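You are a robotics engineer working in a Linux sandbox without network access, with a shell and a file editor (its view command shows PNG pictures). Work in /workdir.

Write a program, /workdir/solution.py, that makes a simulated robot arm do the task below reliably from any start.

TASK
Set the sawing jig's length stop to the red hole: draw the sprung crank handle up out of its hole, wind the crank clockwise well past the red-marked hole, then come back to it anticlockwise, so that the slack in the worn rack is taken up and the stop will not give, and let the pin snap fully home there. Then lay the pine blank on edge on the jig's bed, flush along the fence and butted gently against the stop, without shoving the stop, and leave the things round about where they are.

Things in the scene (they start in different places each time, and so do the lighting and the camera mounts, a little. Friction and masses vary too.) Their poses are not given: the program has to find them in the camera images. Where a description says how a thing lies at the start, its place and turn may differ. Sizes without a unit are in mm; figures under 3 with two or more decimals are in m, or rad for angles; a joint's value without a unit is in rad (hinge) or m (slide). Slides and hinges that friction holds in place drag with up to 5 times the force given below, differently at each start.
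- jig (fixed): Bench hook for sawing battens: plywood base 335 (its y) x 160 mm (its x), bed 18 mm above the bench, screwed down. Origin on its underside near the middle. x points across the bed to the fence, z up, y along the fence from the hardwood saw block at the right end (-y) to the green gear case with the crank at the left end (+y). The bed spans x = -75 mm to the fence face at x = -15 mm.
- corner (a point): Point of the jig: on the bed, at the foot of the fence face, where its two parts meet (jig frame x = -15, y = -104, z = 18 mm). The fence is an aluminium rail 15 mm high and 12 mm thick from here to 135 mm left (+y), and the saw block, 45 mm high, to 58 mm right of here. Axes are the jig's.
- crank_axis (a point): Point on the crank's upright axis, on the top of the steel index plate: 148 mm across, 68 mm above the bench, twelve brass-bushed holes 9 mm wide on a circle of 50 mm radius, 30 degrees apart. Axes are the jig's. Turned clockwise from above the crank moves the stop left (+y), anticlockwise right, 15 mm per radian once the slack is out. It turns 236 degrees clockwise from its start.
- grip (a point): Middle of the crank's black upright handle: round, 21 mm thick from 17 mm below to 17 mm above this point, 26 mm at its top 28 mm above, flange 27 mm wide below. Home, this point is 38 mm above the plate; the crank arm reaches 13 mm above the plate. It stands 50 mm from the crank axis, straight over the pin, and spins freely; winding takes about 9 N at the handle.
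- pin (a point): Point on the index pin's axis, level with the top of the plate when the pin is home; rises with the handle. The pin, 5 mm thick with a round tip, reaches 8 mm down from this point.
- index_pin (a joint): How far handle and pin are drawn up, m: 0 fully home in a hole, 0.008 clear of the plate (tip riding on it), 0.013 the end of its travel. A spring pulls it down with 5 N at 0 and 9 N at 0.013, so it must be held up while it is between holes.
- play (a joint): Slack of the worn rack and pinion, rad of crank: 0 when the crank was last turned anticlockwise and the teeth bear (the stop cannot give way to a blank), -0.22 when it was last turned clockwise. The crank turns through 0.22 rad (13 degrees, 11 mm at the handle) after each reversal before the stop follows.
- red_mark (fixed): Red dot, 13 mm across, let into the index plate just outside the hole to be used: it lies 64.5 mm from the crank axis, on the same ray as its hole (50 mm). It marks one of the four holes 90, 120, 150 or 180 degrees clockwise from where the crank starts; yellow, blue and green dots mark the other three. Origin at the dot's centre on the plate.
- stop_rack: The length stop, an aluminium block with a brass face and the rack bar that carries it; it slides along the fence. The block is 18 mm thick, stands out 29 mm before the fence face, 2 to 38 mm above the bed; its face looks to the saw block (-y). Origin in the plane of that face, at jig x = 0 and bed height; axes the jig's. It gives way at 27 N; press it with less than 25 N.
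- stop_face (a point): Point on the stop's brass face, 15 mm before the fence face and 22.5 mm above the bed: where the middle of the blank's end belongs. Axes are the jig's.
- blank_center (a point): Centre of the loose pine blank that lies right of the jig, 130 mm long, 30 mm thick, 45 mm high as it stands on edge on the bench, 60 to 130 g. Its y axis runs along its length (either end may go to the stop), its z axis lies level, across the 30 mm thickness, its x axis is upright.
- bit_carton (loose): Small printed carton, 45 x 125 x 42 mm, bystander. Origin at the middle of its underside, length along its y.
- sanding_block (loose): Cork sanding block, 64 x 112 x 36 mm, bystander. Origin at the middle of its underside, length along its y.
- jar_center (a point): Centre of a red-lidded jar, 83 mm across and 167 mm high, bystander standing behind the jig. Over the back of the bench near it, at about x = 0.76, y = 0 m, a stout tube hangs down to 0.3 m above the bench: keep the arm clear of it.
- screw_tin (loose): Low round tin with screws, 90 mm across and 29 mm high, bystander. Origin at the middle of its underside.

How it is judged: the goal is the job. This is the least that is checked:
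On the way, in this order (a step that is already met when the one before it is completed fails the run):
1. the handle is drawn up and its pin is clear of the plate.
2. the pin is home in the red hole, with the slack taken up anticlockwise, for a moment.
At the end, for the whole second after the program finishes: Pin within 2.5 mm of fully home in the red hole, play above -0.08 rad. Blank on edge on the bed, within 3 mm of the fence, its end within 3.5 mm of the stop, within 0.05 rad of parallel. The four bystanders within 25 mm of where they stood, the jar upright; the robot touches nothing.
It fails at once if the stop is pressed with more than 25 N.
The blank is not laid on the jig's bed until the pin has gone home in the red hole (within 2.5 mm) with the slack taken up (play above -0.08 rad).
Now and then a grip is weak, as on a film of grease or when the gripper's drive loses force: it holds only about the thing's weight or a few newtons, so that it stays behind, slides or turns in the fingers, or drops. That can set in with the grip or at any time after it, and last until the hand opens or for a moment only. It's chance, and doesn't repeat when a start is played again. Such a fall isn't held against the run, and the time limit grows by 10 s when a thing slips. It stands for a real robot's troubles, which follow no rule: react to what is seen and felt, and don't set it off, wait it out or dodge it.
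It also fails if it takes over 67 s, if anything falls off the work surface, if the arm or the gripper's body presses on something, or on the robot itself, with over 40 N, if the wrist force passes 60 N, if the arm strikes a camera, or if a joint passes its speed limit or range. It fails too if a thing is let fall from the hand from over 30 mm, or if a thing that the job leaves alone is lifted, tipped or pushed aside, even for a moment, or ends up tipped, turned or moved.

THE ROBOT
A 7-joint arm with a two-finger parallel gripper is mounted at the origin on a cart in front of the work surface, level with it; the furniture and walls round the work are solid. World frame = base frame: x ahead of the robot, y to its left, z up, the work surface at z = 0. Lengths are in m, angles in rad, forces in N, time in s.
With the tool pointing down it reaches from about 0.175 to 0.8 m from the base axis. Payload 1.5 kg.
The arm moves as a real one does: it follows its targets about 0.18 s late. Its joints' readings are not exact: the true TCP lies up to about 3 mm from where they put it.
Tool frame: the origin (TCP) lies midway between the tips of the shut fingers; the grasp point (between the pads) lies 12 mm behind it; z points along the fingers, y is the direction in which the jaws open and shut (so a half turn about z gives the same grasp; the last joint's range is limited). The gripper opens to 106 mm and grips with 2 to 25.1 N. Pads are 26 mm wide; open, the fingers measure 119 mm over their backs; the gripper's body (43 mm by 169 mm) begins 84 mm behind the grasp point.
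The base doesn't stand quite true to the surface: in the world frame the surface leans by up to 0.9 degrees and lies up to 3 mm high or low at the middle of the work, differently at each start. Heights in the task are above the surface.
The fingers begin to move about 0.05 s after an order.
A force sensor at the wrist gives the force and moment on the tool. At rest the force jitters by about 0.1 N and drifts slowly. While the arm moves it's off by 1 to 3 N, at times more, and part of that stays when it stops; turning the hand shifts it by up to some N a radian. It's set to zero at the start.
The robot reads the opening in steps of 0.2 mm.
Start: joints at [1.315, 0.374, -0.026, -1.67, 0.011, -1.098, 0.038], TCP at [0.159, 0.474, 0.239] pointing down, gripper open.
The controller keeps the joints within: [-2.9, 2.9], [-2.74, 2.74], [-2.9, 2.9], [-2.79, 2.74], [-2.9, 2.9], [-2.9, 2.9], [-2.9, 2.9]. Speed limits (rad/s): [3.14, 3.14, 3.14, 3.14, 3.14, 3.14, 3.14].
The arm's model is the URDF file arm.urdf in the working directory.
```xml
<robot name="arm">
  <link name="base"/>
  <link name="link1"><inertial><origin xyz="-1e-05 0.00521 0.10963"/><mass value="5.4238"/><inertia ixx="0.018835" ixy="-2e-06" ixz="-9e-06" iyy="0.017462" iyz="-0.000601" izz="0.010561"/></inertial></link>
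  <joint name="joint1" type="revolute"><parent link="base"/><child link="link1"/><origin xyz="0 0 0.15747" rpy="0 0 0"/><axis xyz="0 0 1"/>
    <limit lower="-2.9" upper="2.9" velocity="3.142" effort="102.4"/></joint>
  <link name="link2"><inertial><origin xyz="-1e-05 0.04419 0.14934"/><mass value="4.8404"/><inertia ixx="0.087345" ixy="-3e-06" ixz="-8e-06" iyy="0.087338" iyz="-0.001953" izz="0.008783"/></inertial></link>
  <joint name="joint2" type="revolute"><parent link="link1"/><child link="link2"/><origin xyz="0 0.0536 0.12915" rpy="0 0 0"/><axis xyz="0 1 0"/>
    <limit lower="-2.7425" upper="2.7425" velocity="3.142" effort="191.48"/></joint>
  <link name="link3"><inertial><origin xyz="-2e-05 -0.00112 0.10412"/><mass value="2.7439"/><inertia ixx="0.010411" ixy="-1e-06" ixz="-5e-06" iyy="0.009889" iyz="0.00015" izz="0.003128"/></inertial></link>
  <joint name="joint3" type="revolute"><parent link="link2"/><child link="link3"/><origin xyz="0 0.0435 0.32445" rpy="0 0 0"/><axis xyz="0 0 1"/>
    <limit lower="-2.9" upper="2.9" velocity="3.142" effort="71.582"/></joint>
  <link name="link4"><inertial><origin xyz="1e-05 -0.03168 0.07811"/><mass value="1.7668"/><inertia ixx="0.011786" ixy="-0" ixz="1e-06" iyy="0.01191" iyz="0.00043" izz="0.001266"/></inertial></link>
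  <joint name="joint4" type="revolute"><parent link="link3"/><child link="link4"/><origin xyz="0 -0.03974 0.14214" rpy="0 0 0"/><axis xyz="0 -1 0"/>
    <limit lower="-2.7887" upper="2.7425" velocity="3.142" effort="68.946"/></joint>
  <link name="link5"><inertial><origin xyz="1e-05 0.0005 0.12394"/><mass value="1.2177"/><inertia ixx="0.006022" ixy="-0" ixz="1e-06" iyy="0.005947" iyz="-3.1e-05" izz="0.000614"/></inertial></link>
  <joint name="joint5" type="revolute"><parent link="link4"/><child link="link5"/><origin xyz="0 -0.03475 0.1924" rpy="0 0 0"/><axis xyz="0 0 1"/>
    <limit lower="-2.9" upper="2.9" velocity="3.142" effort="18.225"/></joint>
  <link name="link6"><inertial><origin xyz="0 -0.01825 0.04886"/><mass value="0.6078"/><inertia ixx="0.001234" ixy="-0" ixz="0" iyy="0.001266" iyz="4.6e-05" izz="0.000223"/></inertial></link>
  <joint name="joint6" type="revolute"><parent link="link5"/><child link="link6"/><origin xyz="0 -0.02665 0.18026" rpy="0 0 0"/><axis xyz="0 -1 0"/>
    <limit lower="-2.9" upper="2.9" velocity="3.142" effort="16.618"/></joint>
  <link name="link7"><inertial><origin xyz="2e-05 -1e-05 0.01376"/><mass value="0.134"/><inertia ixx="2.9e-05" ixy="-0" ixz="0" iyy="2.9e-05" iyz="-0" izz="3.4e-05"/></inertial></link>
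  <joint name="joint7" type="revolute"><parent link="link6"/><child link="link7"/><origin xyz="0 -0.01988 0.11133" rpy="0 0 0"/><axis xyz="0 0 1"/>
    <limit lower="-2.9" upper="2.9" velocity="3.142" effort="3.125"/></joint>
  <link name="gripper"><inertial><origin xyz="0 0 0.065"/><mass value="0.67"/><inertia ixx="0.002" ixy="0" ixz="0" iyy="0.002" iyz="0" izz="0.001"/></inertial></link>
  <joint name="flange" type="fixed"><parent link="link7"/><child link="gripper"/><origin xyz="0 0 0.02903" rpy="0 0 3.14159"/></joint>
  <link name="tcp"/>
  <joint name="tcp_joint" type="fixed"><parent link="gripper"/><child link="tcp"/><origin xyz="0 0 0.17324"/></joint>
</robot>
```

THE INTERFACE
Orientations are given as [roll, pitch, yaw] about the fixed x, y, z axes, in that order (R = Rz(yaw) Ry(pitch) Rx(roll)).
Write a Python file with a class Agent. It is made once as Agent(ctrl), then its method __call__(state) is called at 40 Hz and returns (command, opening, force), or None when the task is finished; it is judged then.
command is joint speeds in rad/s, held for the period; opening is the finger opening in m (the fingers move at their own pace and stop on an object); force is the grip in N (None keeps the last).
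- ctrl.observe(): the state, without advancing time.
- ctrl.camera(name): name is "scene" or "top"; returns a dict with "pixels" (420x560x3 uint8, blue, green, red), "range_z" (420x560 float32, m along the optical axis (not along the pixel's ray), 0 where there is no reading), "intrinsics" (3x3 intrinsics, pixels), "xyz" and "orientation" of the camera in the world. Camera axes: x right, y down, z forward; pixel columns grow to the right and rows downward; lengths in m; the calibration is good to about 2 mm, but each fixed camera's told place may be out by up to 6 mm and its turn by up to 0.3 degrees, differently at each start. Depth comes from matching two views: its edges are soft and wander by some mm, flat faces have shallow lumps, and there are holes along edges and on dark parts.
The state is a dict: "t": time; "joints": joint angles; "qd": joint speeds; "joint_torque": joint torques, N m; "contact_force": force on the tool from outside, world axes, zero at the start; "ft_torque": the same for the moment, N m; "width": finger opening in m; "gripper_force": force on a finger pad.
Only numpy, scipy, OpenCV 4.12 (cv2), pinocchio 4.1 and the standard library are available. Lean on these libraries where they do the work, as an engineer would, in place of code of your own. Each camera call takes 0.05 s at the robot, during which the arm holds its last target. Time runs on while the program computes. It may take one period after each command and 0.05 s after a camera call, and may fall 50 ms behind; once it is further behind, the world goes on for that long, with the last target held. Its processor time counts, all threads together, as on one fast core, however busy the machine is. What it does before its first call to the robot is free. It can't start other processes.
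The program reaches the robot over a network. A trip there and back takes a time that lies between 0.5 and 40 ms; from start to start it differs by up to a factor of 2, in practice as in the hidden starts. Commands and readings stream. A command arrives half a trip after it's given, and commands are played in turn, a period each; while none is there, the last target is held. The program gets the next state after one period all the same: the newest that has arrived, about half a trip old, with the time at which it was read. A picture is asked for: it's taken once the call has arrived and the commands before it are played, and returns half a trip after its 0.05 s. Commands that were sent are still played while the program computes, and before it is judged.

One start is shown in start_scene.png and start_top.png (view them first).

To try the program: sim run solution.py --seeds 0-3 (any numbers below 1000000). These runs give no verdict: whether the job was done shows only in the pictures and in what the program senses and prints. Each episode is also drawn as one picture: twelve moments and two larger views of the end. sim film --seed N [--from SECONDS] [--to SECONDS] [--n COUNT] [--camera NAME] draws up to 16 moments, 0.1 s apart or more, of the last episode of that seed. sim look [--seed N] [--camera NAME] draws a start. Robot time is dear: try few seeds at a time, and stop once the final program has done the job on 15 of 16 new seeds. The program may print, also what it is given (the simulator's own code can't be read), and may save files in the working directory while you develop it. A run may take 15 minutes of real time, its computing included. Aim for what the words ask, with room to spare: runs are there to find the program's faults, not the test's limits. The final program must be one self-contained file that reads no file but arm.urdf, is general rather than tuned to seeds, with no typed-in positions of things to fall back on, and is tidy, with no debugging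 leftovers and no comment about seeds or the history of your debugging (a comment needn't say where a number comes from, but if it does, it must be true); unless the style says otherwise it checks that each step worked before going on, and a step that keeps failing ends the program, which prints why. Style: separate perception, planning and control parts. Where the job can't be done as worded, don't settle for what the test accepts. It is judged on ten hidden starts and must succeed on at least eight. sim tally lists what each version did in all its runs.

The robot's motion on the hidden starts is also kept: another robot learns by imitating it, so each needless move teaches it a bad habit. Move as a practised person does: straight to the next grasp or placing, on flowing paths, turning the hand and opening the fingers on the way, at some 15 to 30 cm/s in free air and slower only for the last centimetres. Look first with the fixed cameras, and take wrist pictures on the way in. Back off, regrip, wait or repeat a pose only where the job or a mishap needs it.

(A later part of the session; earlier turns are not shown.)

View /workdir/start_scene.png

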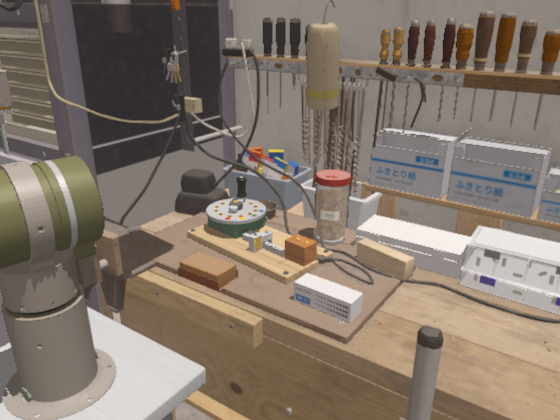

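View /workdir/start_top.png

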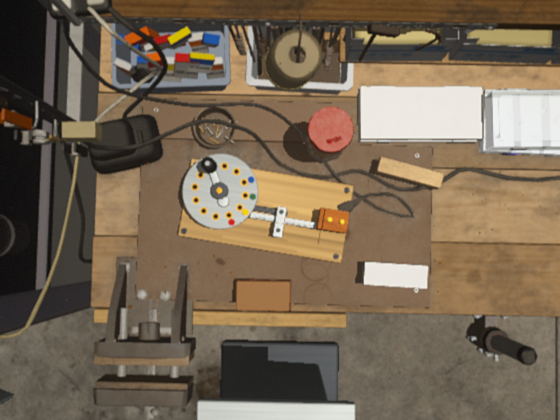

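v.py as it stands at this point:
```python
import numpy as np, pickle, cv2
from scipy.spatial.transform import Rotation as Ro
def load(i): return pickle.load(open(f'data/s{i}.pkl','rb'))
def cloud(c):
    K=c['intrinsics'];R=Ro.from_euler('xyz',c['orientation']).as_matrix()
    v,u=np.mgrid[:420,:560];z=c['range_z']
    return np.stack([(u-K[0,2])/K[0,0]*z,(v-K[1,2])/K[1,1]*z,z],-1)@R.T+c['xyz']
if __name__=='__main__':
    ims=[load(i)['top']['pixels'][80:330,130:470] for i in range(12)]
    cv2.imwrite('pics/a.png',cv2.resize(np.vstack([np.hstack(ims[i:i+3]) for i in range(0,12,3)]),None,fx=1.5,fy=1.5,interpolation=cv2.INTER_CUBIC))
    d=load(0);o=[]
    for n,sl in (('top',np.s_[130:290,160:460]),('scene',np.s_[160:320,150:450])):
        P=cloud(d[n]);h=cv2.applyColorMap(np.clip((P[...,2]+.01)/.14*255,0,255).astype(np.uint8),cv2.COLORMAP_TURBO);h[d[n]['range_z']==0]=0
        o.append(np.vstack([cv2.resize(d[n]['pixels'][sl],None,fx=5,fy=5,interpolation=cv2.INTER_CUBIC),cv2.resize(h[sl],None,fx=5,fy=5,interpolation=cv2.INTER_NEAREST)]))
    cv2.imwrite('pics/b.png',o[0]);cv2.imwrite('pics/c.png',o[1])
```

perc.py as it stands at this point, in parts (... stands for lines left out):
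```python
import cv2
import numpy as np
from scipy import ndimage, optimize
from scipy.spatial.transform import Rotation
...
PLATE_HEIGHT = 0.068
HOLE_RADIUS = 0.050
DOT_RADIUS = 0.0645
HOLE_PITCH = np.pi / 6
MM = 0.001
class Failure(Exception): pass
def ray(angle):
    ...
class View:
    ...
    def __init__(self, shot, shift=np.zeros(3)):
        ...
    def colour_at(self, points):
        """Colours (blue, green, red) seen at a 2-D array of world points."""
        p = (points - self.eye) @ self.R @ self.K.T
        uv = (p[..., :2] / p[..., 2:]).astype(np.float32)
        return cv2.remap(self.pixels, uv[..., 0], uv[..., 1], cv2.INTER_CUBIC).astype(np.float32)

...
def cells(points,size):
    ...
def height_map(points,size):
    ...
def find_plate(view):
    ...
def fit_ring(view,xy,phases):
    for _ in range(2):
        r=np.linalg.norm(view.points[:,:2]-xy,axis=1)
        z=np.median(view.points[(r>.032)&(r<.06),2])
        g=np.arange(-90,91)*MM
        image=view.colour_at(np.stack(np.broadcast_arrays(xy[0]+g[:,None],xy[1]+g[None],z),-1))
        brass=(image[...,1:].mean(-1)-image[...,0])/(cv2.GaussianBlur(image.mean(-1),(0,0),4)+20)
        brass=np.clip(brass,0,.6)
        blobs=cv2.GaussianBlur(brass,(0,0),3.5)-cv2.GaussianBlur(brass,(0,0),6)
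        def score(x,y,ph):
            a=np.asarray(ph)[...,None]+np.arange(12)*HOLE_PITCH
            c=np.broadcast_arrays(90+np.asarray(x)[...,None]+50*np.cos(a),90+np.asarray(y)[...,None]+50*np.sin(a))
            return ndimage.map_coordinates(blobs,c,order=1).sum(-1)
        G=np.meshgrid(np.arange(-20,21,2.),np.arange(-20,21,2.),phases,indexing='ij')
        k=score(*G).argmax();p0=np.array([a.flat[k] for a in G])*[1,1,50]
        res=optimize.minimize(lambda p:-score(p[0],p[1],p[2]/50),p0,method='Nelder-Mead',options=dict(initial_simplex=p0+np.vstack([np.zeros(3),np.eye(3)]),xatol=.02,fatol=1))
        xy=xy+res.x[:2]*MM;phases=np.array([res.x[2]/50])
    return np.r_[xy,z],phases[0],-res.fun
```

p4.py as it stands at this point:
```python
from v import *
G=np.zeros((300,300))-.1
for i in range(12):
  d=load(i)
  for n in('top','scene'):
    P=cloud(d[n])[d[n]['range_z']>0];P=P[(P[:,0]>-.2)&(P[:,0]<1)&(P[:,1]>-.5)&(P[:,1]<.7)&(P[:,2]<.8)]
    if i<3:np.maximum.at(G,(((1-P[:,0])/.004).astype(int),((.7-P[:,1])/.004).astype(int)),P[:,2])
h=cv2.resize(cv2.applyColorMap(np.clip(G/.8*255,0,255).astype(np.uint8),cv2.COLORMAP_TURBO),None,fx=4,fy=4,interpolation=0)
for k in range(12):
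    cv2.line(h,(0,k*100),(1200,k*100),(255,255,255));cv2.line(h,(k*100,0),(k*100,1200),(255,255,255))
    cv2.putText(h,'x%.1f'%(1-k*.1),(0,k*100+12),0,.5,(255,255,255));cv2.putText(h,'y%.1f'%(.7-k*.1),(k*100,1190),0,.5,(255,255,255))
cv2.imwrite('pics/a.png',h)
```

```bash
cd /workdir; cat > solution.py <<'E'
"""Set the sawing jig's length stop to the red hole, then lay the blank against it.

Perception finds the jig, the blank and the jar in the two fixed cameras.
Planning turns that into grasps and smooth paths.  Control runs them and does
the contact work by feel.  Winding the crank also locates its axis in the arm's
own coordinates, which takes out the top camera's offset for the rest of the job.

Lengths are in m, angles in rad, forces in N.
"""
from collections import deque
from dataclasses import dataclass, replace

import cv2
import numpy as np
import pinocchio as pin
from scipy import ndimage, optimize
from scipy.spatial.transform import Rotation

cv2.setNumThreads(1)

MM = 0.001
DEG = np.pi / 180
DT = 0.025
UP = np.array([0.0, 0.0, 1.0])
ATTEMPTS = 4

# The robot.
START_JOINTS = np.array([1.315, 0.374, -0.026, -1.67, 0.011, -1.098, 0.038])
JOINT_LIMITS = np.array([2.9, 2.74, 2.9, 2.74, 2.9, 2.9, 2.9]) - 0.05
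JOINT_SPEED = 2.5
JOINT_STIFFNESS = np.array([900.0, 2500.0, 700.0, 800.0, 260.0, 170.0, 170.0])  # N m / rad
SERVO_DELAY, SERVO_LAG = 0.1, 0.11  # s: dead time and time constant
GRIP_FORCE = 25.0
PAD_WIDTH = 26 * MM
PAD_BEHIND_TCP = 12 * MM
HAND_RADIUS = 85 * MM
WORK_MIN, WORK_MAX = np.array([0.25, -0.5, -0.03]), np.array([0.76, 0.32, 0.25])

# The jig, in its own axes, measured from the crank axis at bench level.
PLATE_HEIGHT = 68 * MM
PLATE_RADIUS = 74 * MM
HOLE_RADIUS = 50 * MM
DOT_RADIUS = 64.5 * MM
HOLE_PITCH = 30 * DEG
CRANK_START = 30 * DEG
LAST_DOT = CRANK_START - 180 * DEG
GRIP_HEIGHT = 38 * MM  # above the plate
KNOB_HEIGHT = 60 * MM  # above the plate
PIN_TRAVEL = 13 * MM
PIN_CLEAR = 8 * MM
SLACK = 0.22
WINDING_FORCE = 9.0
BED_HEIGHT = 18 * MM
BASE_X, BASE_Y = (-100 * MM, 60 * MM), (-262 * MM, 73 * MM)
FENCE_X = -40 * MM
SAW_BLOCK_Y = (-259 * MM, -201 * MM)
STOP_START_Y = -136 * MM
STOP_PER_RAD = 15 * MM

BLANK_LENGTH, BLANK_THICKNESS, BLANK_HEIGHT = 130 * MM, 30 * MM, 45 * MM
JAR_RADIUS, JAR_HEIGHT = 42 * MM, 167 * MM


class Failure(Exception):
    """The job cannot go on."""


class Mishap(Exception):
    """A step did not work, but can be tried again."""


def ray(angle):
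    """Level unit vector(s) at the given heading(s)."""
    angle = np.asarray(angle, float)
    return np.stack([np.cos(angle), np.sin(angle), np.zeros_like(angle)], -1)


def wrap(angle, period=2 * np.pi):
    return (angle + period / 2) % period - period / 2


def level(vector):
    return vector * [1.0, 1.0, 0.0]


def smoothstep(u):
    u = np.clip(u, 0.0, 1.0)
    return u * u * (3 - 2 * u)


# --------------------------------------------------------------------------
# Perception
# --------------------------------------------------------------------------

@dataclass
class Jig:
    axis: np.ndarray  # crank axis, on top of the index plate
    yaw: float
    red: float        # crank angle of the red hole, from the jig's x axis
    bed_z: float

    @property
    def axes(self):
        return np.column_stack([ray(self.yaw), ray(self.yaw + np.pi / 2), UP])

    @property
    def stop_y(self):
        """Where the stop's face stands once the pin is in the red hole."""
        return STOP_START_Y + STOP_PER_RAD * (CRANK_START - self.red)

    def world(self, x, y, z):
        return level(self.axis) + self.axes @ [x, y, z]

    def local(self, points):
        return (points - level(self.axis)) @ self.axes

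    def hole(self, angle):
        return self.axis + HOLE_RADIUS * ray(self.yaw + angle)

    def shifted(self, shift):
        return replace(self, axis=self.axis + shift, bed_z=self.bed_z + shift[2])


@dataclass
class Blank:
    top: np.ndarray  # middle of the upper face
    yaw: float       # heading of the thickness; the length lies a quarter turn to its left
    slope: float     # rise of the length towards its left end

    @property
    def axes(self):
        return Rotation.from_euler("xz", [self.slope, self.yaw]).as_matrix()


class View:
    """One colour and depth picture, in world coordinates plus a known correction."""

    def __init__(self, shot, shift=0.0):
        self.pixels = shot["pixels"]
        self.intrinsics = np.asarray(shot["intrinsics"])
        self.rotation = Rotation.from_euler("xyz", shot["orientation"]).as_matrix()
        self.eye = np.asarray(shot["xyz"]) + shift
        depth = shot["range_z"]
        v, u = np.nonzero(depth > 0)
        rays = np.c_[u, v, np.ones(len(u))] @ (self.rotation @ np.linalg.inv(self.intrinsics)).T
        points = rays * depth[v, u, None] + self.eye
        near = np.all((points > WORK_MIN) & (points < WORK_MAX), axis=1)
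        self.points = points[near]
        self.colours = self.pixels[v[near], u[near]].astype(float)

    def colour_at(self, points):
        """Colours (blue, green, red) seen at a 2-D array of world points."""
        p = (points - self.eye) @ self.rotation @ self.intrinsics.T
        uv = (p[..., :2] / p[..., 2:]).astype(np.float32)
        return cv2.remap(self.pixels, uv[..., 0], uv[..., 1], cv2.INTER_CUBIC).astype(np.float32)

    def rectified(self, centre, axes=np.eye(3), half=90):
        """The plane through centre at 1 mm a pixel; rows run along x, columns along y."""
        steps = np.arange(-half, half + 1)[:, None] * MM
        return self.colour_at(centre + (steps * axes[:, 0])[:, None] + steps * axes[:, 1])


class HeightMap:
    """Height of whatever stands on the bench, on a level grid."""
    CELL = 3 * MM

    def __init__(self, points):
        shape = np.ceil((WORK_MAX - WORK_MIN)[:2] / self.CELL).astype(int)
        grid = np.full(shape, WORK_MIN[2], np.float32)
        np.maximum.at(grid, self.cells(points, shape), points[:, 2].astype(np.float32))
        self.grid = cv2.medianBlur(grid, 3)

    @classmethod
    def cells(cls, points, shape):
        index = ((points[..., :2] - WORK_MIN[:2]) / cls.CELL).astype(int)
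        index = np.clip(index, 0, np.array(shape) - 1)
        return index[..., 0], index[..., 1]

    def place_of(self, cell):
        return np.r_[WORK_MIN[:2] + (np.array(cell) + 0.5) * self.CELL, 0.0]

    def at(self, points):
        return self.grid[self.cells(points, self.grid.shape)]


def find_plate(view):
    """Rough centre of the index plate: a disc of its size at its height."""
    heights = HeightMap(view.points)
    at_height = (np.abs(heights.grid - PLATE_HEIGHT) < 15 * MM).astype(np.float32)
    r = np.hypot(*np.mgrid[-34:35, -34:35]) * heights.CELL - PLATE_RADIUS
    kernel = (r < -4 * MM) - 0.7 * ((r > 8 * MM) & (r < 26 * MM))
    score = cv2.filter2D(at_height, -1, kernel, borderType=cv2.BORDER_CONSTANT)
    return heights.place_of(np.unravel_index(score.argmax(), score.shape))


def fit_hole_ring(view, centre, phases):
    """Centre of the ring of brass bushes, and the heading of one of them."""
    holes = np.arange(12) * HOLE_PITCH
    radius = HOLE_RADIUS / MM
    for _ in range(2):
        r = np.linalg.norm(level(view.points - centre), axis=1)
        plate = view.points[(r > 32 * MM) & (r < 60 * MM), 2]
        if len(plate) < 50:
            raise Failure("the index plate is not in view")
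        centre = np.r_[centre[:2], np.median(plate)]
        image = view.rectified(centre)
        light = cv2.GaussianBlur(image.mean(-1), (0, 0), 4) + 20
        brass = np.clip((image[..., 1:].mean(-1) - image[..., 0]) / light, 0, 0.6)
        blobs = cv2.GaussianBlur(brass, (0, 0), 3.5) - cv2.GaussianBlur(brass, (0, 0), 6)

        def misfit(pose):
            x, y, arc = np.asarray(pose)[..., None]
            angles = arc / radius + holes
            at = np.array([x + radius * np.cos(angles), y + radius * np.sin(angles)])
            return -ndimage.map_coordinates(blobs, at + len(blobs) // 2, order=1).sum(-1)

        shifts = np.arange(-20.0, 21.0, 2.0)
        grid = np.reshape(np.meshgrid(shifts, shifts, phases * radius), (3, -1))
        pose, cost = polish(misfit, grid)
        centre = centre + np.r_[pose[:2] * MM, 0.0]
        phases = pose[2:] / radius
    if cost > -0.4:
        raise Failure("the index plate's holes cannot be made out")
    return centre, phases[0]


def polish(misfit, grid):
    """Minimise misfit (arguments in mm), starting from the best column of grid."""
    start = grid[:, misfit(grid).argmin()]
    options = dict(initial_simplex=start + np.eye(4, 3), xatol=0.05, fatol=np.inf)
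    result = optimize.minimize(misfit, start, method="Nelder-Mead", options=options)
    return result.x, result.fun


def locate_jig(view):
    """The jig as the top camera sees it.  The four dots tell which hole is which."""
    axis, phase = fit_hole_ring(view, find_plate(view), np.arange(0, HOLE_PITCH, 0.04))
    headings = phase + np.arange(12) * HOLE_PITCH
    spot = np.vstack([np.zeros(3), 2 * MM * ray(np.arange(4) * np.pi / 2)])
    colours = view.colour_at(axis + DOT_RADIUS * ray(headings) + spot[:, None]).mean(0)
    colours /= colours.max(1, keepdims=True) + 10
    runs = (np.arange(12)[:, None] + np.arange(4)) % 12
    dots = runs[np.ptp(colours, axis=1)[runs].sum(1).argmax()]
    redness = colours[dots, 2] - colours[dots, :2].max(1)
    if redness.max() < 0.3:
        raise Failure("there is no red dot on the index plate")
    jig = Jig(axis, wrap(headings[dots[0]] - LAST_DOT), LAST_DOT + redness.argmax() * HOLE_PITCH, 0.0)
    x, y, z = jig.local(view.points).T
    bed = (x > BASE_X[0] + 10 * MM) & (x < FENCE_X - 12 * MM) & (y > SAW_BLOCK_Y[0] + 20 * MM) \
        & (y < STOP_START_Y - 12 * MM)
    return replace(jig, bed_z=np.median(z[bed]))


def camera_correction(jig, scene):
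    """Shift for the top camera, weighed against the scene camera and the plate's known height."""
    axis, _ = fit_hole_ring(scene, jig.axis, np.array([jig.yaw]))
    height = np.dot([0.15, 0.3, 0.55], [jig.axis[2], axis[2], PLATE_HEIGHT])
    return np.r_[0.5 * (axis - jig.axis)[:2], height - jig.axis[2]]


def handle_is_at(view, jig, angle):
    """Whether, of the twelve holes, the black knob stands over the one at this angle."""
    knobs = jig.hole(angle + np.arange(12) * HOLE_PITCH) + KNOB_HEIGHT * UP
    rim = 8 * MM * ray(np.arange(16) * np.pi / 8)
    return np.median(view.colour_at(knobs[:, None] + rim).max(-1), axis=1).argmin() == 0


def locate_jar(view):
    blue, green, red = view.colours.T
    lid = (np.abs(view.points[:, 2] - JAR_HEIGHT) < 18 * MM) & (red > 1.25 * np.maximum(blue, green))
    if lid.sum() < 100:
        raise Failure("the jar is not in view")
    return level(np.median(view.points[lid], axis=0))


def bare_bench(view, jig):
    """Stand-in background for the first look: the bench, with the jig blanked out."""
    points = view.points.copy()
    x, y, _ = jig.local(points).T
    margin = 10 * MM
    on_jig = (x > BASE_X[0] - margin) & (x < BASE_X[1] + margin) & (y > BASE_Y[0] - margin)
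    points[:, 2] = np.where(on_jig, WORK_MAX[2], jig.bed_z - BED_HEIGHT)
    return HeightMap(points)


def without_blank(view, jig, blank):
    """Height map of everything but the blank."""
    points = view.points.copy()
    across, along, _ = np.abs((points - blank.top) @ blank.axes).T
    inside = (across < BLANK_THICKNESS / 2 + 14 * MM) & (along < BLANK_LENGTH / 2 + 14 * MM)
    points[inside, 2] = jig.bed_z - BED_HEIGHT
    return HeightMap(points)


def locate_blank(view, background):
    """The pine-coloured bar that stands out from the background, on edge."""
    blue, green, red = view.colours.T
    rise = view.points[:, 2] - background.at(view.points)
    pine = (np.minimum(red, green) > 1.12 * blue) & (green > 0.68 * red)
    points = view.points[pine & (rise > 20 * MM) & (rise < 75 * MM)]
    mask = np.zeros(background.grid.shape, np.uint8)
    cells = background.cells(points, mask.shape)
    mask[cells] = 1
    count, labels = cv2.connectedComponents(cv2.morphologyEx(mask, cv2.MORPH_OPEN, np.ones((3, 3))))
    found = []
    for label in range(1, count):
        bar = points[labels[cells] == label]
        if len(bar) < 250:
            continue
        centre, (width, length), turn = cv2.minAreaRect((bar[:, :2] / MM).astype(np.float32))
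        if width > length:
            width, length, turn = length, width, turn + 90
        if 100 < length < 155 and width < 58:
            miss = abs(width * MM - BLANK_THICKNESS) + 0.3 * abs(length * MM - BLANK_LENGTH)
            found.append((miss, np.r_[centre, 0.0] * MM, wrap(turn * DEG, np.pi)))
    if not found:
        raise Failure("the blank is not in view")
    _, centre, yaw = min(found, key=lambda candidate: candidate[0])
    blank = fit_top_face(view, fit_top_face(view, Blank(centre, yaw, 0.0)))
    if blank.top[2] - np.median(background.at(blank.top + footprint(blank.yaw, 0.0, 50 * MM))) < 36 * MM:
        raise Failure("the blank has fallen on its side")
    return blank


def fit_top_face(view, blank):
    """Refine a blank: height and slope from depth, place and heading from its colour edges."""
    across, along, z = ((view.points - level(blank.top)) @ replace(blank, slope=0.0).axes).T
    core = (np.abs(across) < 7 * MM) & (np.abs(along) < 50 * MM)
    rise, height = np.polyfit(along[core], z[core], 1)
    blank = Blank(np.r_[blank.top[:2], height], blank.yaw, np.arctan(rise) if abs(rise) > 0.08 else 0.0)
    image = cv2.GaussianBlur(view.rectified(blank.top, blank.axes), (0, 0), 0.8)
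    edges = [np.sqrt(np.linalg.norm(np.gradient(image, axis=axis), axis=-1)) for axis in (0, 1)]
    half_x, half_y = BLANK_THICKNESS / 2 / MM, BLANK_LENGTH / 2 / MM
    sides = np.reshape(np.meshgrid([-half_x, half_x], np.linspace(-0.92, 0.92, 20) * half_y), (2, -1))
    ends = np.reshape(np.meshgrid(np.linspace(-0.7, 0.7, 8) * half_x, [-half_y, half_y]), (2, -1))

    def misfit(pose):
        x, y, arc = np.asarray(pose)[..., None]
        cos, sin = np.cos(arc / half_y), np.sin(arc / half_y)
        total = 0.0
        for edge, (u, v) in zip(edges, (sides, ends)):
            at = np.array([x + cos * u - sin * v, y + sin * u + cos * v]) + len(image) // 2
            total -= ndimage.map_coordinates(edge, at, order=1).sum(-1)
        return total

    steps = np.arange(-7.5, 8.0, 1.5)
    pose, _ = polish(misfit, np.reshape(np.meshgrid(steps, steps, steps), (3, -1)))
    return Blank(blank.top + blank.axes[:, :2] @ pose[:2] * MM, blank.yaw + pose[2] / half_y, blank.slope)


def seating_errors(jig, blank):
    """Gap to the fence, gap to the stop, and skew."""
    x, y, _ = jig.local(blank.top)
    return (FENCE_X - x - BLANK_THICKNESS / 2, jig.stop_y - y - BLANK_LENGTH / 2,
            wrap(blank.yaw - jig.yaw, np.pi))


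def is_seated(jig, blank):
    fence, stop, skew = np.abs(seating_errors(jig, blank))
    return fence < 2.2 * MM and stop < 2.5 * MM and skew < 0.035 and blank.slope == 0.0


class CrankTracker:
    """Kalman filter for the crank axis and for how far off-centre the handle lies along the pads."""

    def __init__(self, jig):
        self.yaw = jig.yaw
        self.state = np.r_[jig.axis[:2], 0.0]
        self.covariance = np.eye(3) * (5 * MM) ** 2
        self.along_pads = ray(jig.yaw + np.pi / 2)

    @property
    def axis(self):
        return np.r_[self.state[:2], 0.0]

    def hand_at(self, angle, radius=HOLE_RADIUS):
        return self.axis + radius * ray(self.yaw + angle) - self.state[2] * self.along_pads

    def crank_arm(self, hand):
        return level(hand) + self.state[2] * self.along_pads - self.axis

    def angle(self, hand):
        """Crank angle from the jig's x axis, unwrapped over the crank's range."""
        x, y, _ = self.crank_arm(hand)
        middle = CRANK_START - 118 * DEG
        return middle + wrap(np.arctan2(y, x) - self.yaw - middle)

    def new_grip(self):
        self.state[2] = 0.0
        self.covariance[2, :] = self.covariance[:, 2] = 0.0
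        self.covariance[2, 2] = (5 * MM) ** 2

    def saw_hole(self, hand, angle):
        target = HOLE_RADIUS * ray(self.yaw + angle)
        for direction in np.eye(3)[:2]:
            self._update_along(direction, (target - self.crank_arm(hand)) @ direction, 1.5 * MM)

    def saw_motion(self, hand, force, twist):
        """The handle stays on its circle, and a push on a pad twists the hand by its offset."""
        self.covariance[2, 2] += (0.03 * MM) ** 2
        arm = self.crank_arm(hand)
        radius = np.linalg.norm(arm)
        self._update_along(arm / radius, HOLE_RADIUS - radius, 1.5 * MM)
        lever = np.cross(self.along_pads, force)[2]
        self._update(np.array([0.0, 0.0, lever]), twist - lever * self.state[2], 0.04)

    def _update_along(self, direction, error, sigma):
        self._update(np.r_[-direction[:2], direction @ self.along_pads], error, sigma)

    def _update(self, row, error, sigma):
        spread = self.covariance @ row
        gain = spread / (row @ spread + sigma ** 2)
        self.state += gain * error
        self.covariance -= np.outer(gain, spread)


# --------------------------------------------------------------------------
# Planning
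# --------------------------------------------------------------------------

FREE_SPEED = 0.28
NEAR_SPEED = 0.07
ACCELERATION = 0.8
OVERSHOOT = 2 * SLACK      # how far the crank is wound past the red hole
BLANK_GRIP_DEPTH = 22 * MM  # finger tips below the blank's top: they must pass over the fence
HANDLE_OPENING = 58 * MM
BLANK_OPENING = 56 * MM
RELEASE_OPENING = 46 * MM


def hand_rotation(yaw, slope=0.0):
    """Hand pointing down with its jaws opening along the heading yaw."""
    return Rotation.from_euler("xz", [slope, yaw]).as_matrix() @ np.array([[0, 1, 0], [1, 0, 0], [0, 0, -1.0]])


def footprint(yaw, half_across, half_along):
    """Level offsets that fill a rectangle."""
    across, along = np.meshgrid(np.linspace(-half_across, half_across, 9),
                                np.linspace(-half_along, half_along, 25))
    return np.outer(across, ray(yaw)) + np.outer(along, ray(yaw + np.pi / 2))


def rounded(points, blend):
    """The polyline with its corners rounded off, sampled about every 2 mm."""
    points = np.asarray(points)
    legs = np.diff(points, axis=0)
    lengths = np.linalg.norm(legs, axis=1) + 1e-9
    room = lengths / 2
    room[[0, -1]] = 0.85 * lengths[[0, -1]]
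    u = np.linspace(0, 1, 60)[:, None]
    pieces = [points[:1]]
    for i, corner in enumerate(points[1:-1]):
        before = corner - legs[i] / lengths[i] * min(blend, room[i])
        after = corner + legs[i + 1] / lengths[i + 1] * min(blend, room[i + 1])
        pieces.append((1 - u) ** 2 * before + 2 * u * (1 - u) * corner + u ** 2 * after)
    curve = np.vstack(pieces + [points[-1:]])
    arc = np.r_[0.0, np.cumsum(np.linalg.norm(np.diff(curve, axis=0), axis=1))]
    samples = np.linspace(0, arc[-1], max(int(arc[-1] / (2 * MM)), 10))
    return np.column_stack([np.interp(samples, arc, column) for column in curve.T])


def timed(path, speed, end_speed):
    """Positions for each control period along a path, and the share of it covered."""
    step = max(np.linalg.norm(np.diff(path, axis=0), axis=1).mean(), 1e-6)
    arc = np.arange(len(path)) * step
    curvature = np.linalg.norm(np.gradient(np.gradient(path, step, axis=0), step, axis=0), axis=1)
    limit = np.minimum(speed, np.sqrt(ACCELERATION / (curvature + 1e-6)))
    limit = np.where(arc > arc[-1] - 12 * MM, np.minimum(limit, end_speed), limit)
    limit[[0, -1]] = 0.0
    speeds = np.sqrt((limit ** 2 + 2 * ACCELERATION * np.abs(arc[:, None] - arc)).min(1))
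    times = np.r_[0.0, np.cumsum(2 * step / (speeds[1:] + speeds[:-1]))]
    ticks = np.arange(DT, times[-1] + DT, DT)
    return (np.column_stack([np.interp(ticks, times, column) for column in path.T]),
            np.interp(ticks, times, arc / arc[-1]))


def handle_grasp(jig, angle):
    return jig.hole(angle) + (GRIP_HEIGHT - PAD_BEHIND_TCP) * UP


def route_to_handle(start, grasp):
    """Sideways first and then forward: the arm starts beside tall furniture."""
    above = grasp + 75 * MM * UP
    return rounded([start, [start[0], grasp[1], start[2]], [grasp[0] - 0.1, grasp[1], above[2]], above, grasp],
                   blend=0.2)


def route_to_blank(start, grasp, height, jar):
    """Up, across at the given height on the robot's side of the jar, and down."""
    points = [start, level(start) + height * UP, level(grasp) + height * UP, grasp]
    leg = level(grasp - start)
    share = level(jar - start) @ leg / (leg @ leg + 1e-9)
    nearest = level(start) + share * leg
    keep_out = HAND_RADIUS + JAR_RADIUS + 40 * MM
    if 0 < share < 1 and np.linalg.norm(nearest - jar) < keep_out:
        aside = np.cross(UP, leg) / np.linalg.norm(leg)
        points.insert(2, jar - np.sign(aside @ jar) * keep_out * aside + height * UP)
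    return rounded(points, blend=60 * MM)


def blank_grasp(jig, blank, obstacles):
    """Finger-tip position, and its offset from the blank's middle towards the left end.

    As near the middle as lets the fingers clear their surroundings now and the saw block later.
    """
    middle_y = jig.stop_y - BLANK_LENGTH / 2
    least = SAW_BLOCK_Y[1] + PAD_WIDTH / 2 + 17 * MM - middle_y
    offsets = np.arange(least, 36 * MM, 2 * MM)
    fingers = footprint(blank.yaw, BLANK_OPENING / 2 + 8 * MM, PAD_WIDTH / 2 + 2 * MM)
    for offset in sorted(offsets, key=abs):
        grasp = blank.top + blank.axes @ [0.0, offset, -BLANK_GRIP_DEPTH]
        if obstacles.at(grasp + fingers).max() < grasp[2]:
            return grasp, offset
    raise Failure("there is no room for the fingers beside the blank")


def seat_position(jig, offset):
    """Finger-tip position with the blank on the bed, against fence and stop."""
    return jig.world(FENCE_X - BLANK_THICKNESS / 2, jig.stop_y - BLANK_LENGTH / 2 + offset,
                     jig.bed_z + BLANK_HEIGHT - BLANK_GRIP_DEPTH)


def route_to_seat(jig, start, yaw, offset, obstacles):
    """Carry the blank low, in along the front of the saw block, to just short of its seat."""
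    seat = seat_position(jig, offset)
    hover = seat + jig.axes @ [-6 * MM, -7 * MM, 6 * MM]
    track = [start, seat + jig.axes @ [-24 * MM, -9 * MM, 0.0]]
    lane_x = jig.local(track[1])[0]
    start_x, start_y, _ = jig.local(start)
    if start_x > lane_x and start_y < SAW_BLOCK_Y[0]:
        entry_y = SAW_BLOCK_Y[0] - BLANK_LENGTH / 2 - 30 * MM + offset
        track.insert(1, jig.world(lane_x, entry_y, 0.0))
    sweep = rounded(level(np.array(track)), blend=50 * MM)[::3]
    turns = carry_turn(np.linspace(0, 1, len(sweep)))
    floor = jig.bed_z
    for place, heading in zip(sweep, yaw + turns * (jig.yaw - yaw)):
        middle = place - offset * ray(heading + np.pi / 2)
        outline = footprint(heading, BLANK_THICKNESS / 2 + 8 * MM, BLANK_LENGTH / 2 + 6 * MM)
        floor = max(floor, obstacles.at(middle + outline).max())
    height = max(floor + 14 * MM + BLANK_HEIGHT - BLANK_GRIP_DEPTH, start[2] + 8 * MM)
    return rounded([start] + [level(point) + height * UP for point in track] + [hover], blend=50 * MM)


def carry_turn(share):
    """How much of its turn the hand has made at a given share of a path."""
    return smoothstep((share - 0.08) / 0.55)


def route_out_of_view(start, spot):
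    """Up and back towards the base, so that the top camera sees the spot."""
    back = level(spot) - 0.16 * ray(0.0) + 0.17 * UP
    back[0] = max(back[0], 0.26)
    return rounded([start, level(start) + max(0.15, start[2] + 30 * MM) * UP, back], blend=60 * MM)


# --------------------------------------------------------------------------
# Control.  Motions are generators that yield once per control period.
# --------------------------------------------------------------------------

class Arm:
    """Turns a wanted hand pose and push into joint speeds, and keeps the latest readings."""

    def __init__(self):
        self.model = pin.buildModelFromUrdf("arm.urdf")
        self.data = self.model.createData()
        self.tcp = self.model.getFrameId("tcp")
        self.joints = START_JOINTS.copy()  # solution for the wanted pose
        self.target = START_JOINTS.copy()  # what the servos have been given
        self.goal, self.goal_rotation = self.forward(self.joints)
        self.push = np.zeros(3)
        self.opening = 0.106
        self.wrenches = deque(maxlen=6)
        self.trail = deque(maxlen=5)
        self.zero = np.zeros(6)

    def forward(self, joints):
        pin.framesForwardKinematics(self.model, self.data, joints)
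        pose = self.data.oMf[self.tcp]
        return pose.translation.copy(), pose.rotation.copy()

    def sense(self, state):
        self.position, self.rotation = self.forward(np.asarray(state["joints"]))
        self.trail.append(self.position)
        self.velocity = (self.position - self.trail[0]) / (DT * max(len(self.trail) - 1, 1))
        self.wrenches.append(np.r_[state["contact_force"], state["ft_torque"]])
        wrench = np.mean(list(self.wrenches)[-2:], axis=0) - self.zero
        self.force = wrench[:3]
        self.twist = -wrench[3:] @ self.rotation[:, 2]
        self.width = state["width"]
        self.grip = state["gripper_force"]

    def tare(self):
        self.zero = np.mean(self.wrenches, axis=0)

    def command(self):
        for _ in range(2):
            position, rotation = self.forward(self.joints)
            jacobian = pin.computeFrameJacobian(self.model, self.data, self.joints, self.tcp,
                                                pin.LOCAL_WORLD_ALIGNED)
            error = np.r_[self.goal - position, pin.log3(self.goal_rotation @ rotation.T)]
            elbow = np.zeros(7)
            elbow[2] = -0.02 * self.joints[2]
            step = elbow + np.linalg.pinv(jacobian) @ (error - jacobian @ elbow)
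            self.joints = np.clip(self.joints + step, -JOINT_LIMITS, JOINT_LIMITS)
        # The servos are springs: a push is made by leading them by their deflection under it.
        wanted = self.joints + jacobian[:3].T @ self.push / JOINT_STIFFNESS
        speeds = (wanted - self.target) / DT
        speeds /= max(1.0, np.abs(speeds).max() / JOINT_SPEED)
        self.target = self.target + speeds * DT
        return speeds, self.opening, GRIP_FORCE

    def follow(self, path, rotation=None, opening=None, speed=FREE_SPEED, end_speed=NEAR_SPEED):
        """Run along a path, turning the hand and setting the fingers on the way."""
        first_rotation, first_opening = self.goal_rotation, self.opening
        turn = np.zeros(3) if rotation is None else pin.log3(rotation @ first_rotation.T)
        for self.goal, share in zip(*timed(path, speed, end_speed)):
            self.goal_rotation = pin.exp3(turn * carry_turn(share)) @ first_rotation
            if opening is not None:
                self.opening = first_opening + (opening - first_opening) * carry_turn(share)
            yield
            if np.linalg.norm(self.force) > 14:
                self.goal = self.trail[0].copy()
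                raise Mishap("the hand bumped into something")

    def settle(self):
        for _ in range(20):
            if np.linalg.norm(self.goal - self.position) < 2.5 * MM:
                return
            yield

    def close(self, least, most):
        """Shut the fingers and check that they hold something of the expected width."""
        self.tare()
        held = 0
        for _ in range(40):
            self.opening = max(0.0, self.opening - 0.14 * DT)
            yield
            held = held + 1 if self.grip > 0.7 * GRIP_FORCE else 0
            if held == 3:
                break
        self.opening = 0.0
        if held < 3 or not least < self.width < most:
            raise Mishap("the fingers got no firm grip")

    def open(self, opening):
        self.opening = opening
        for _ in range(20):
            yield
            if self.width > opening - 6 * MM:
                return


class Crank:
    """Works the crank by feel.  The handle spins freely, so the hand keeps its heading."""
    PULL = 13.5       # holds the handle against the end of its travel
    WIND_SPEED = 1.9  # rad/s
    CREEP_SPEED = 0.16
    WIND_ACCELERATION = 5.0

    def __init__(self, arm, jig, angle):
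        self.arm, self.jig = arm, jig
        self.tracker = CrankTracker(jig)
        self.angle = angle  # where the crank was last felt to be
        self.home = True    # whether the pin is known to be home in a hole
        self.drag = WINDING_FORCE
        self.furthest = angle

    def set_to_red(self):
        """Starts with the open fingers round the handle and ends the same way."""
        for attempt in range(ATTEMPTS + 1):
            try:
                yield from self.grip()
                yield from self.draw_up()
                yield from self.wind_past()
                yield from self.wind_back(margin=(5 + 2 * attempt) * DEG)
                yield from self.let_home()
                yield from self.arm.open(HANDLE_OPENING)
                return
            except Mishap as mishap:
                print(f"crank: {mishap}")
                yield from self.let_go()
        raise Failure("the crank could not be set to the red hole")

    def grip(self):
        arm = self.arm
        yield from arm.close(18 * MM, 30 * MM)
        arm.goal = np.r_[arm.position[:2], arm.goal[2]]
        self.tracker.new_grip()
        if self.home:
            self.tracker.saw_hole(arm.position, self.angle)

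    def draw_up(self):
        arm = self.arm
        start, first_goal = arm.position[2], arm.goal[2]
        expected = PIN_TRAVEL if self.home else PIN_TRAVEL - PIN_CLEAR
        self.home = False
        for _ in range(140):
            speed = 25 * MM if arm.goal[2] - first_goal < expected + MM else 8 * MM
            arm.goal = arm.goal + (speed * UP + 2 * MM * level(arm.force)) * DT
            yield
            lift, pull = arm.position[2] - start, -arm.force[2]
            if pull > self.PULL - 2 and lift > expected - 1.5 * MM:
                self.top = arm.position[2]
                self.begin_winding()
                return
            if lift > PIN_TRAVEL + 5 * MM or pull > 30:
                break
        raise Mishap("the handle did not come up")

    def begin_winding(self):
        self.angle = self.wanted = self.expected = self.tracker.angle(self.arm.position)
        self.sent = deque([self.wanted], maxlen=round(SERVO_DELAY / DT) + 1)
        self.rate = self.drive = 0.0
        self.play = -SLACK / 2
        self.height = self.arm.goal[2]
        self.radius = HOLE_RADIUS
        self.offset = level(self.arm.goal) - self.tracker.hand_at(self.wanted)

    def turn(self, rate, climb):
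        """One period of winding at about this rate while the hand rises at speed climb."""
        arm, tracker = self.arm, self.tracker
        change = self.WIND_ACCELERATION * DT
        self.rate += np.clip(rate - self.rate, -change, change)
        self.wanted += self.rate * DT
        self.sent.append(self.wanted)
        self.expected += (self.sent[0] - self.expected) * DT / SERVO_LAG

        # The rack loads the crank only while its teeth bear; learn that load from the hand's lag.
        self.play = np.clip(self.play + self.rate * DT, -SLACK, 0.0)
        bearing = float(self.play == 0.0) - float(self.play == -SLACK)
        lag = (self.expected - self.angle) * HOLE_RADIUS
        self.drag = np.clip(self.drag + 2000 * bearing * lag * DT, 3.0, 42.0)
        self.drive += (bearing * self.drag - self.drive) * DT / 0.08

        self.radius += 1.5 * MM * (arm.force @ ray(self.jig.yaw + self.angle)) * DT
        self.height += climb * DT
        self.offset *= 0.9
        arm.goal = tracker.hand_at(self.wanted, self.radius) + self.offset + self.height * UP
        arm.push = self.drive * ray(self.jig.yaw + self.wanted + np.pi / 2)
        yield
        if np.linalg.norm(arm.force) > 50 or abs(lag) > 20 * MM:
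            raise Mishap("the crank jammed")
        if arm.grip < 0.5 * GRIP_FORCE or not 18 * MM < arm.width < 30 * MM:
            raise Mishap("the grip on the handle gave way")
        if np.linalg.norm(level(arm.velocity)) > 10 * MM:
            tracker.saw_motion(arm.position, arm.force, arm.twist)
        self.angle = tracker.angle(arm.position)

    def turn_held_up(self, rate):
        arm = self.arm
        yield from self.turn(rate, 0.9 * MM * (self.PULL + arm.force[2]))
        if -arm.force[2] < 5.5 or arm.position[2] > self.top + 3 * MM:
            raise Mishap("the handle slipped down in the fingers")
        self.top += (arm.position[2] - self.top) * DT / 0.3

    def rate_towards(self, angle, arrival=0.0):
        """Fastest rate from which the crank can still slow to the arrival rate at this angle."""
        way = angle - self.wanted
        rate = np.sqrt(arrival ** 2 + 1.4 * self.WIND_ACCELERATION * abs(way))
        return np.sign(way) * min(self.WIND_SPEED, rate, arrival + abs(way) / (2 * DT))

    def wind_past(self):
        end = self.jig.red - OVERSHOOT
        for _ in range(320):
            if self.angle < end + 3 * DEG:
                return
            yield from self.turn_held_up(self.rate_towards(end))
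        raise Mishap("the crank did not get past the red hole")

    def wind_back(self, margin):
        """Come back anticlockwise, lower the pin just short of the hole and creep on until it drops in."""
        arm, red = self.arm, self.jig.red
        self.furthest = self.angle
        while self.wanted < red - margin:
            yield from self.turn_held_up(self.rate_towards(red - margin, self.CREEP_SPEED))
            self.furthest = min(self.furthest, self.angle)
        for _ in range(200):
            riding = arm.force[2] > -2.0
            creep = self.wanted < red or riding
            yield from self.turn(self.CREEP_SPEED * creep, -1.5 * MM * np.clip(1.0 - arm.force[2], -10, 12))
            if self.top - arm.position[2] > PIN_TRAVEL - PIN_CLEAR + 4 * MM:
                return
            if self.angle > red + margin + 3 * DEG:
                break
        raise Mishap("the pin did not find the red hole")

    def let_home(self):
        """Let the spring seat the pin, and ease the load off without turning the crank back."""
        arm = self.arm
        wanted_force = -1.5 * ray(self.jig.yaw + self.angle + np.pi / 2) + 2.0 * UP
        for _ in range(100):
            arm.push = arm.push * 0.85
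            error = arm.force - wanted_force
            arm.goal = arm.goal + error * [1.5 * MM, 1.5 * MM, 1.3 * MM] * DT
            yield
            if arm.force[2] > -2.5 and np.linalg.norm(level(error)) < 2.5 and np.linalg.norm(arm.push) < 0.5:
                break
        arm.push = np.zeros(3)
        self.angle = self.tracker.angle(arm.position)
        if self.top - arm.position[2] < PIN_TRAVEL - 1.5 * MM:
            raise Mishap("the pin did not go fully home")
        if abs(self.angle - self.jig.red) > HOLE_PITCH / 3:
            raise Mishap("the pin is not in the red hole")
        if self.angle - self.furthest < SLACK + 2 * DEG:
            raise Mishap("the slack was not taken up")
        self.tracker.saw_hole(arm.position, self.jig.red)

    def let_go(self):
        """Open the fingers and bring them back round the handle, where it was last felt."""
        arm = self.arm
        arm.push = np.zeros(3)
        arm.goal = arm.position.copy()
        yield from arm.open(HANDLE_OPENING)
        grasp = self.tracker.axis + HOLE_RADIUS * ray(self.jig.yaw + self.angle)
        grasp[2] = handle_grasp(self.jig, self.angle)[2] + 3 * MM
        yield from arm.follow(rounded([arm.goal, grasp], blend=0.0))
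        yield from arm.settle()


def carry(arm, path, rotation):
    for _ in arm.follow(path, rotation, speed=0.22):
        if arm.width < BLANK_THICKNESS - 4 * MM:
            raise Mishap("the blank slipped out of the fingers")
        yield


def seat_blank(arm, jig, seat):
    """Feel for the fence and the stop just above the bed, then for the bed, and ease off."""
    towards = jig.axes * [1.0, 1.0, -1.0]  # columns: to the fence, to the stop, to the bed
    speeds = np.array([20, 20, 14]) * MM
    thresholds = np.array([2.5, 4.5, 5.0])
    holds = np.array([3.0, 3.0, 3.0])
    gains = np.array([2.0, 2.0, 0.9]) * MM
    touched = np.zeros(3, bool)
    yield from arm.settle()
    for _ in range(200):
        press = -arm.force @ towards
        searching = np.array([True, True, touched[:2].all()])
        touched |= searching & (press > thresholds)
        if touched.all():
            break
        give = np.minimum(gains * (holds - press), np.where(touched, np.inf, 0.0))
        arm.goal = arm.goal + towards @ np.where(searching & ~touched, speeds, give) * DT
        yield
        if arm.width < BLANK_THICKNESS - 4 * MM or np.any((arm.position - seat) @ towards > 9 * MM):
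            break
    for _ in range(10):
        arm.goal = arm.goal + towards @ (gains * (holds / 2 + arm.force @ towards)) * DT
        yield
    if not touched.all():
        raise Mishap("the blank did not meet fence, stop and bed where it should")


class Agent:
    def __init__(self, ctrl):
        self.ctrl = ctrl
        self.arm = Arm()
        self.job = self.run()

    def __call__(self, state):
        self.arm.sense(state)
        try:
            next(self.job)
        except StopIteration:
            return None
        except (Failure, Mishap) as reason:
            print(f"stopped: {reason}")
            return None
        return self.arm.command()

    def run(self):
        shot = self.ctrl.camera("top")
        jig = locate_jig(View(shot))
        self.shift = camera_correction(jig, View(self.ctrl.camera("scene")))
        self.jig = jig.shifted(self.shift)
        view = View(shot, self.shift)
        if not handle_is_at(view, self.jig, CRANK_START):
            raise Failure("the crank handle is not in its starting hole")
        self.jar = locate_jar(view)
        blank = locate_blank(view, bare_bench(view, self.jig))

        correction = yield from self.set_stop()
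        self.shift = self.shift + correction
        self.jig = self.jig.shifted(correction)
        blank = replace(blank, top=blank.top + correction)
        self.obstacles = without_blank(View(shot, self.shift), self.jig, blank)
        yield from self.lay_blank(blank)
        print("done")

    def look(self):
        return View(self.ctrl.camera("top"), self.shift)

    def set_stop(self):
        """Returns how far the crank axis was felt to lie from where it was seen."""
        arm, jig = self.arm, self.jig
        path = route_to_handle(arm.goal, handle_grasp(jig, CRANK_START))
        yield from arm.follow(path, hand_rotation(jig.yaw), HANDLE_OPENING)
        yield from arm.settle()
        crank = Crank(arm, jig, CRANK_START)
        yield from crank.set_to_red()
        return level(crank.tracker.axis - jig.axis)

    def lay_blank(self, blank):
        arm, jig = self.arm, self.jig
        for attempt in range(ATTEMPTS):
            try:
                yield from self.move_blank(blank, check_crank=attempt == 0)
            except Mishap as mishap:
                print(f"blank: {mishap}")
                arm.goal = arm.position.copy()
            yield from arm.open(RELEASE_OPENING)
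            path = route_out_of_view(arm.goal, arm.position)
            yield from arm.follow(path, hand_rotation(jig.yaw), end_speed=FREE_SPEED)
            yield from arm.settle()
            blank = locate_blank(self.look(), self.obstacles)
            if is_seated(jig, blank):
                return
            print("blank: not seated against fence and stop")
        raise Failure("the blank could not be laid against the stop")

    def move_blank(self, blank, check_crank):
        arm, jig = self.arm, self.jig
        if abs(blank.yaw - jig.yaw) > np.pi / 2:
            blank = Blank(blank.top, jig.yaw + wrap(blank.yaw - jig.yaw, np.pi), -blank.slope)
        grasp, offset = blank_grasp(jig, blank, self.obstacles)
        height = max(arm.goal[2], jig.axis[2] + 50 * MM)
        yield from arm.follow(route_to_blank(arm.goal, grasp, height, self.jar),
                              hand_rotation(blank.yaw, blank.slope), BLANK_OPENING)
        if check_crank and not handle_is_at(self.look(), jig, jig.red):
            raise Failure("the crank handle is not at the red hole")
        yield from arm.settle()
        yield from arm.close(BLANK_THICKNESS - 3 * MM, BLANK_THICKNESS + 4 * MM)
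        path = route_to_seat(jig, arm.goal, blank.yaw, offset, self.obstacles)
        yield from carry(arm, path, hand_rotation(jig.yaw))
        yield from seat_blank(arm, jig, seat_position(jig, offset))
E
cat > t1.py <<'E'
from v import load
from solution import *
import time
ims=[]
for i in range(12):
    d=load(i);t=time.time();shot=d['top'];jig=locate_jig(View(shot));sh=camera_correction(jig,View(d['scene']));jig=jig.shifted(sh);view=View(shot,sh)
    ok=handle_is_at(view,jig,CRANK_START);jar=locate_jar(view);b=locate_blank(view,bare_bench(view,jig));t=time.time()-t
    b2=locate_blank(View(d['top2'],sh),bare_bench(view,jig))
    t1=time.time();ob=without_blank(View(shot,sh),jig,b);g,off=blank_grasp(jig,b,ob);p1=route_to_blank(handle_grasp(jig,jig.red),g,jig.axis[2]+.05,jar);T1=len(timed(p1,.28,.07)[0])*DT;t2=time.time()
    p=route_to_seat(jig,g,b.yaw,off,ob);t3=time.time()
    print(i,ok,round(jig.red/DEG),(jar*1e3).round(),(b.top*1e3).round(1),round(b.yaw/DEG,1),b.slope,((b2.top-b.top)*1e3).round(1),round((b2.yaw-b.yaw)/DEG,1),'bed',round(jig.bed_z*1e3,1),'off',round(off*1e3),'h',round(p[:,2].max()*1e3-23),np.round([t,t2-t1,t3-t2,T1],3))
    im=cv2.resize(view.rectified(b.top,b.axes,80).clip(0,255).astype(np.uint8)[50:110],None,fx=3,fy=3);cv2.rectangle(im,(46,46),(436,136),(0,0,255));
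    m=view.rectified(np.array([.5,0,.05]),np.diag([-1,-1,1]),400).clip(0,255).astype(np.uint8).copy()
    p0=route_to_handle(np.array([.159,.474,.239]),handle_grasp(jig,CRANK_START))
    for pp,c in((p0,(255,0,0)),(p1,(0,255,0)),(p,(0,0,255))):cv2.polylines(m,[np.c_[400-pp[:,1]*1e3,900-pp[:,0]*1e3].astype(np.int32)],False,c,2)
    ims.append(np.vstack([im,cv2.resize(m[150:700],(483,332))]))
cv2.imwrite('pics/a.png',np.vstack([np.hstack(ims[i:i+4]) for i in (0,4,8)]))
E
python3 t1.py
```

View /workdir/pics/a.png

```text
0 True -90 [ 685. -106.    0.] [ 437.  -264.8   41.9] -21.7 0.0 [-0.1  0.1  0.7] -0.0 bed 20.4 off 1 h 61 [0.361 0.03  0.004 2.15 ]
1 True -60 [ 680. -111.    0.] [ 428.3 -266.9   41.2] -12.5 0.08820683658649063 [ 0.  -0.  -0.6] 0.0 bed 17.0 off 6 h 68 [0.169 0.032 0.006 2.45 ]
2 True -90 [678. -56.   0.] [ 633.1 -254.8   39.1] 0.3 0.0 [ 0.4  0.4 -0.3] -0.3 bed 14.7 off 1 h 65 [0.157 0.025 0.013 2.125]
Traceback (most recent call last):
  File "/workdir/t1.py", line 6, in <module>
    d=load(i);t=time.time();shot=d['top'];jig=locate_jig(View(shot));sh=camera_correction(jig,View(d['scene']));jig=jig.shifted(sh);view=View(shot,sh)
                                                                        ~~~~~~~~~~~~~~~~~^^^^^^^^^^^^^^^^^^^^^^
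  File "/workdir/solution.py", line 256, in camera_correction
    axis, _ = fit_hole_ring(scene, jig.axis, np.array([jig.yaw]))
              ~~~~~~~~~~~~~^^^^^^^^^^^^^^^^^^^^^^^^^^^^^^^^^^^^^^
  File "/workdir/solution.py", line 223, in fit_hole_ring
    raise Failure("the index plate's holes cannot be made out")
solution.Failure: the index plate's holes cannot be made out
```

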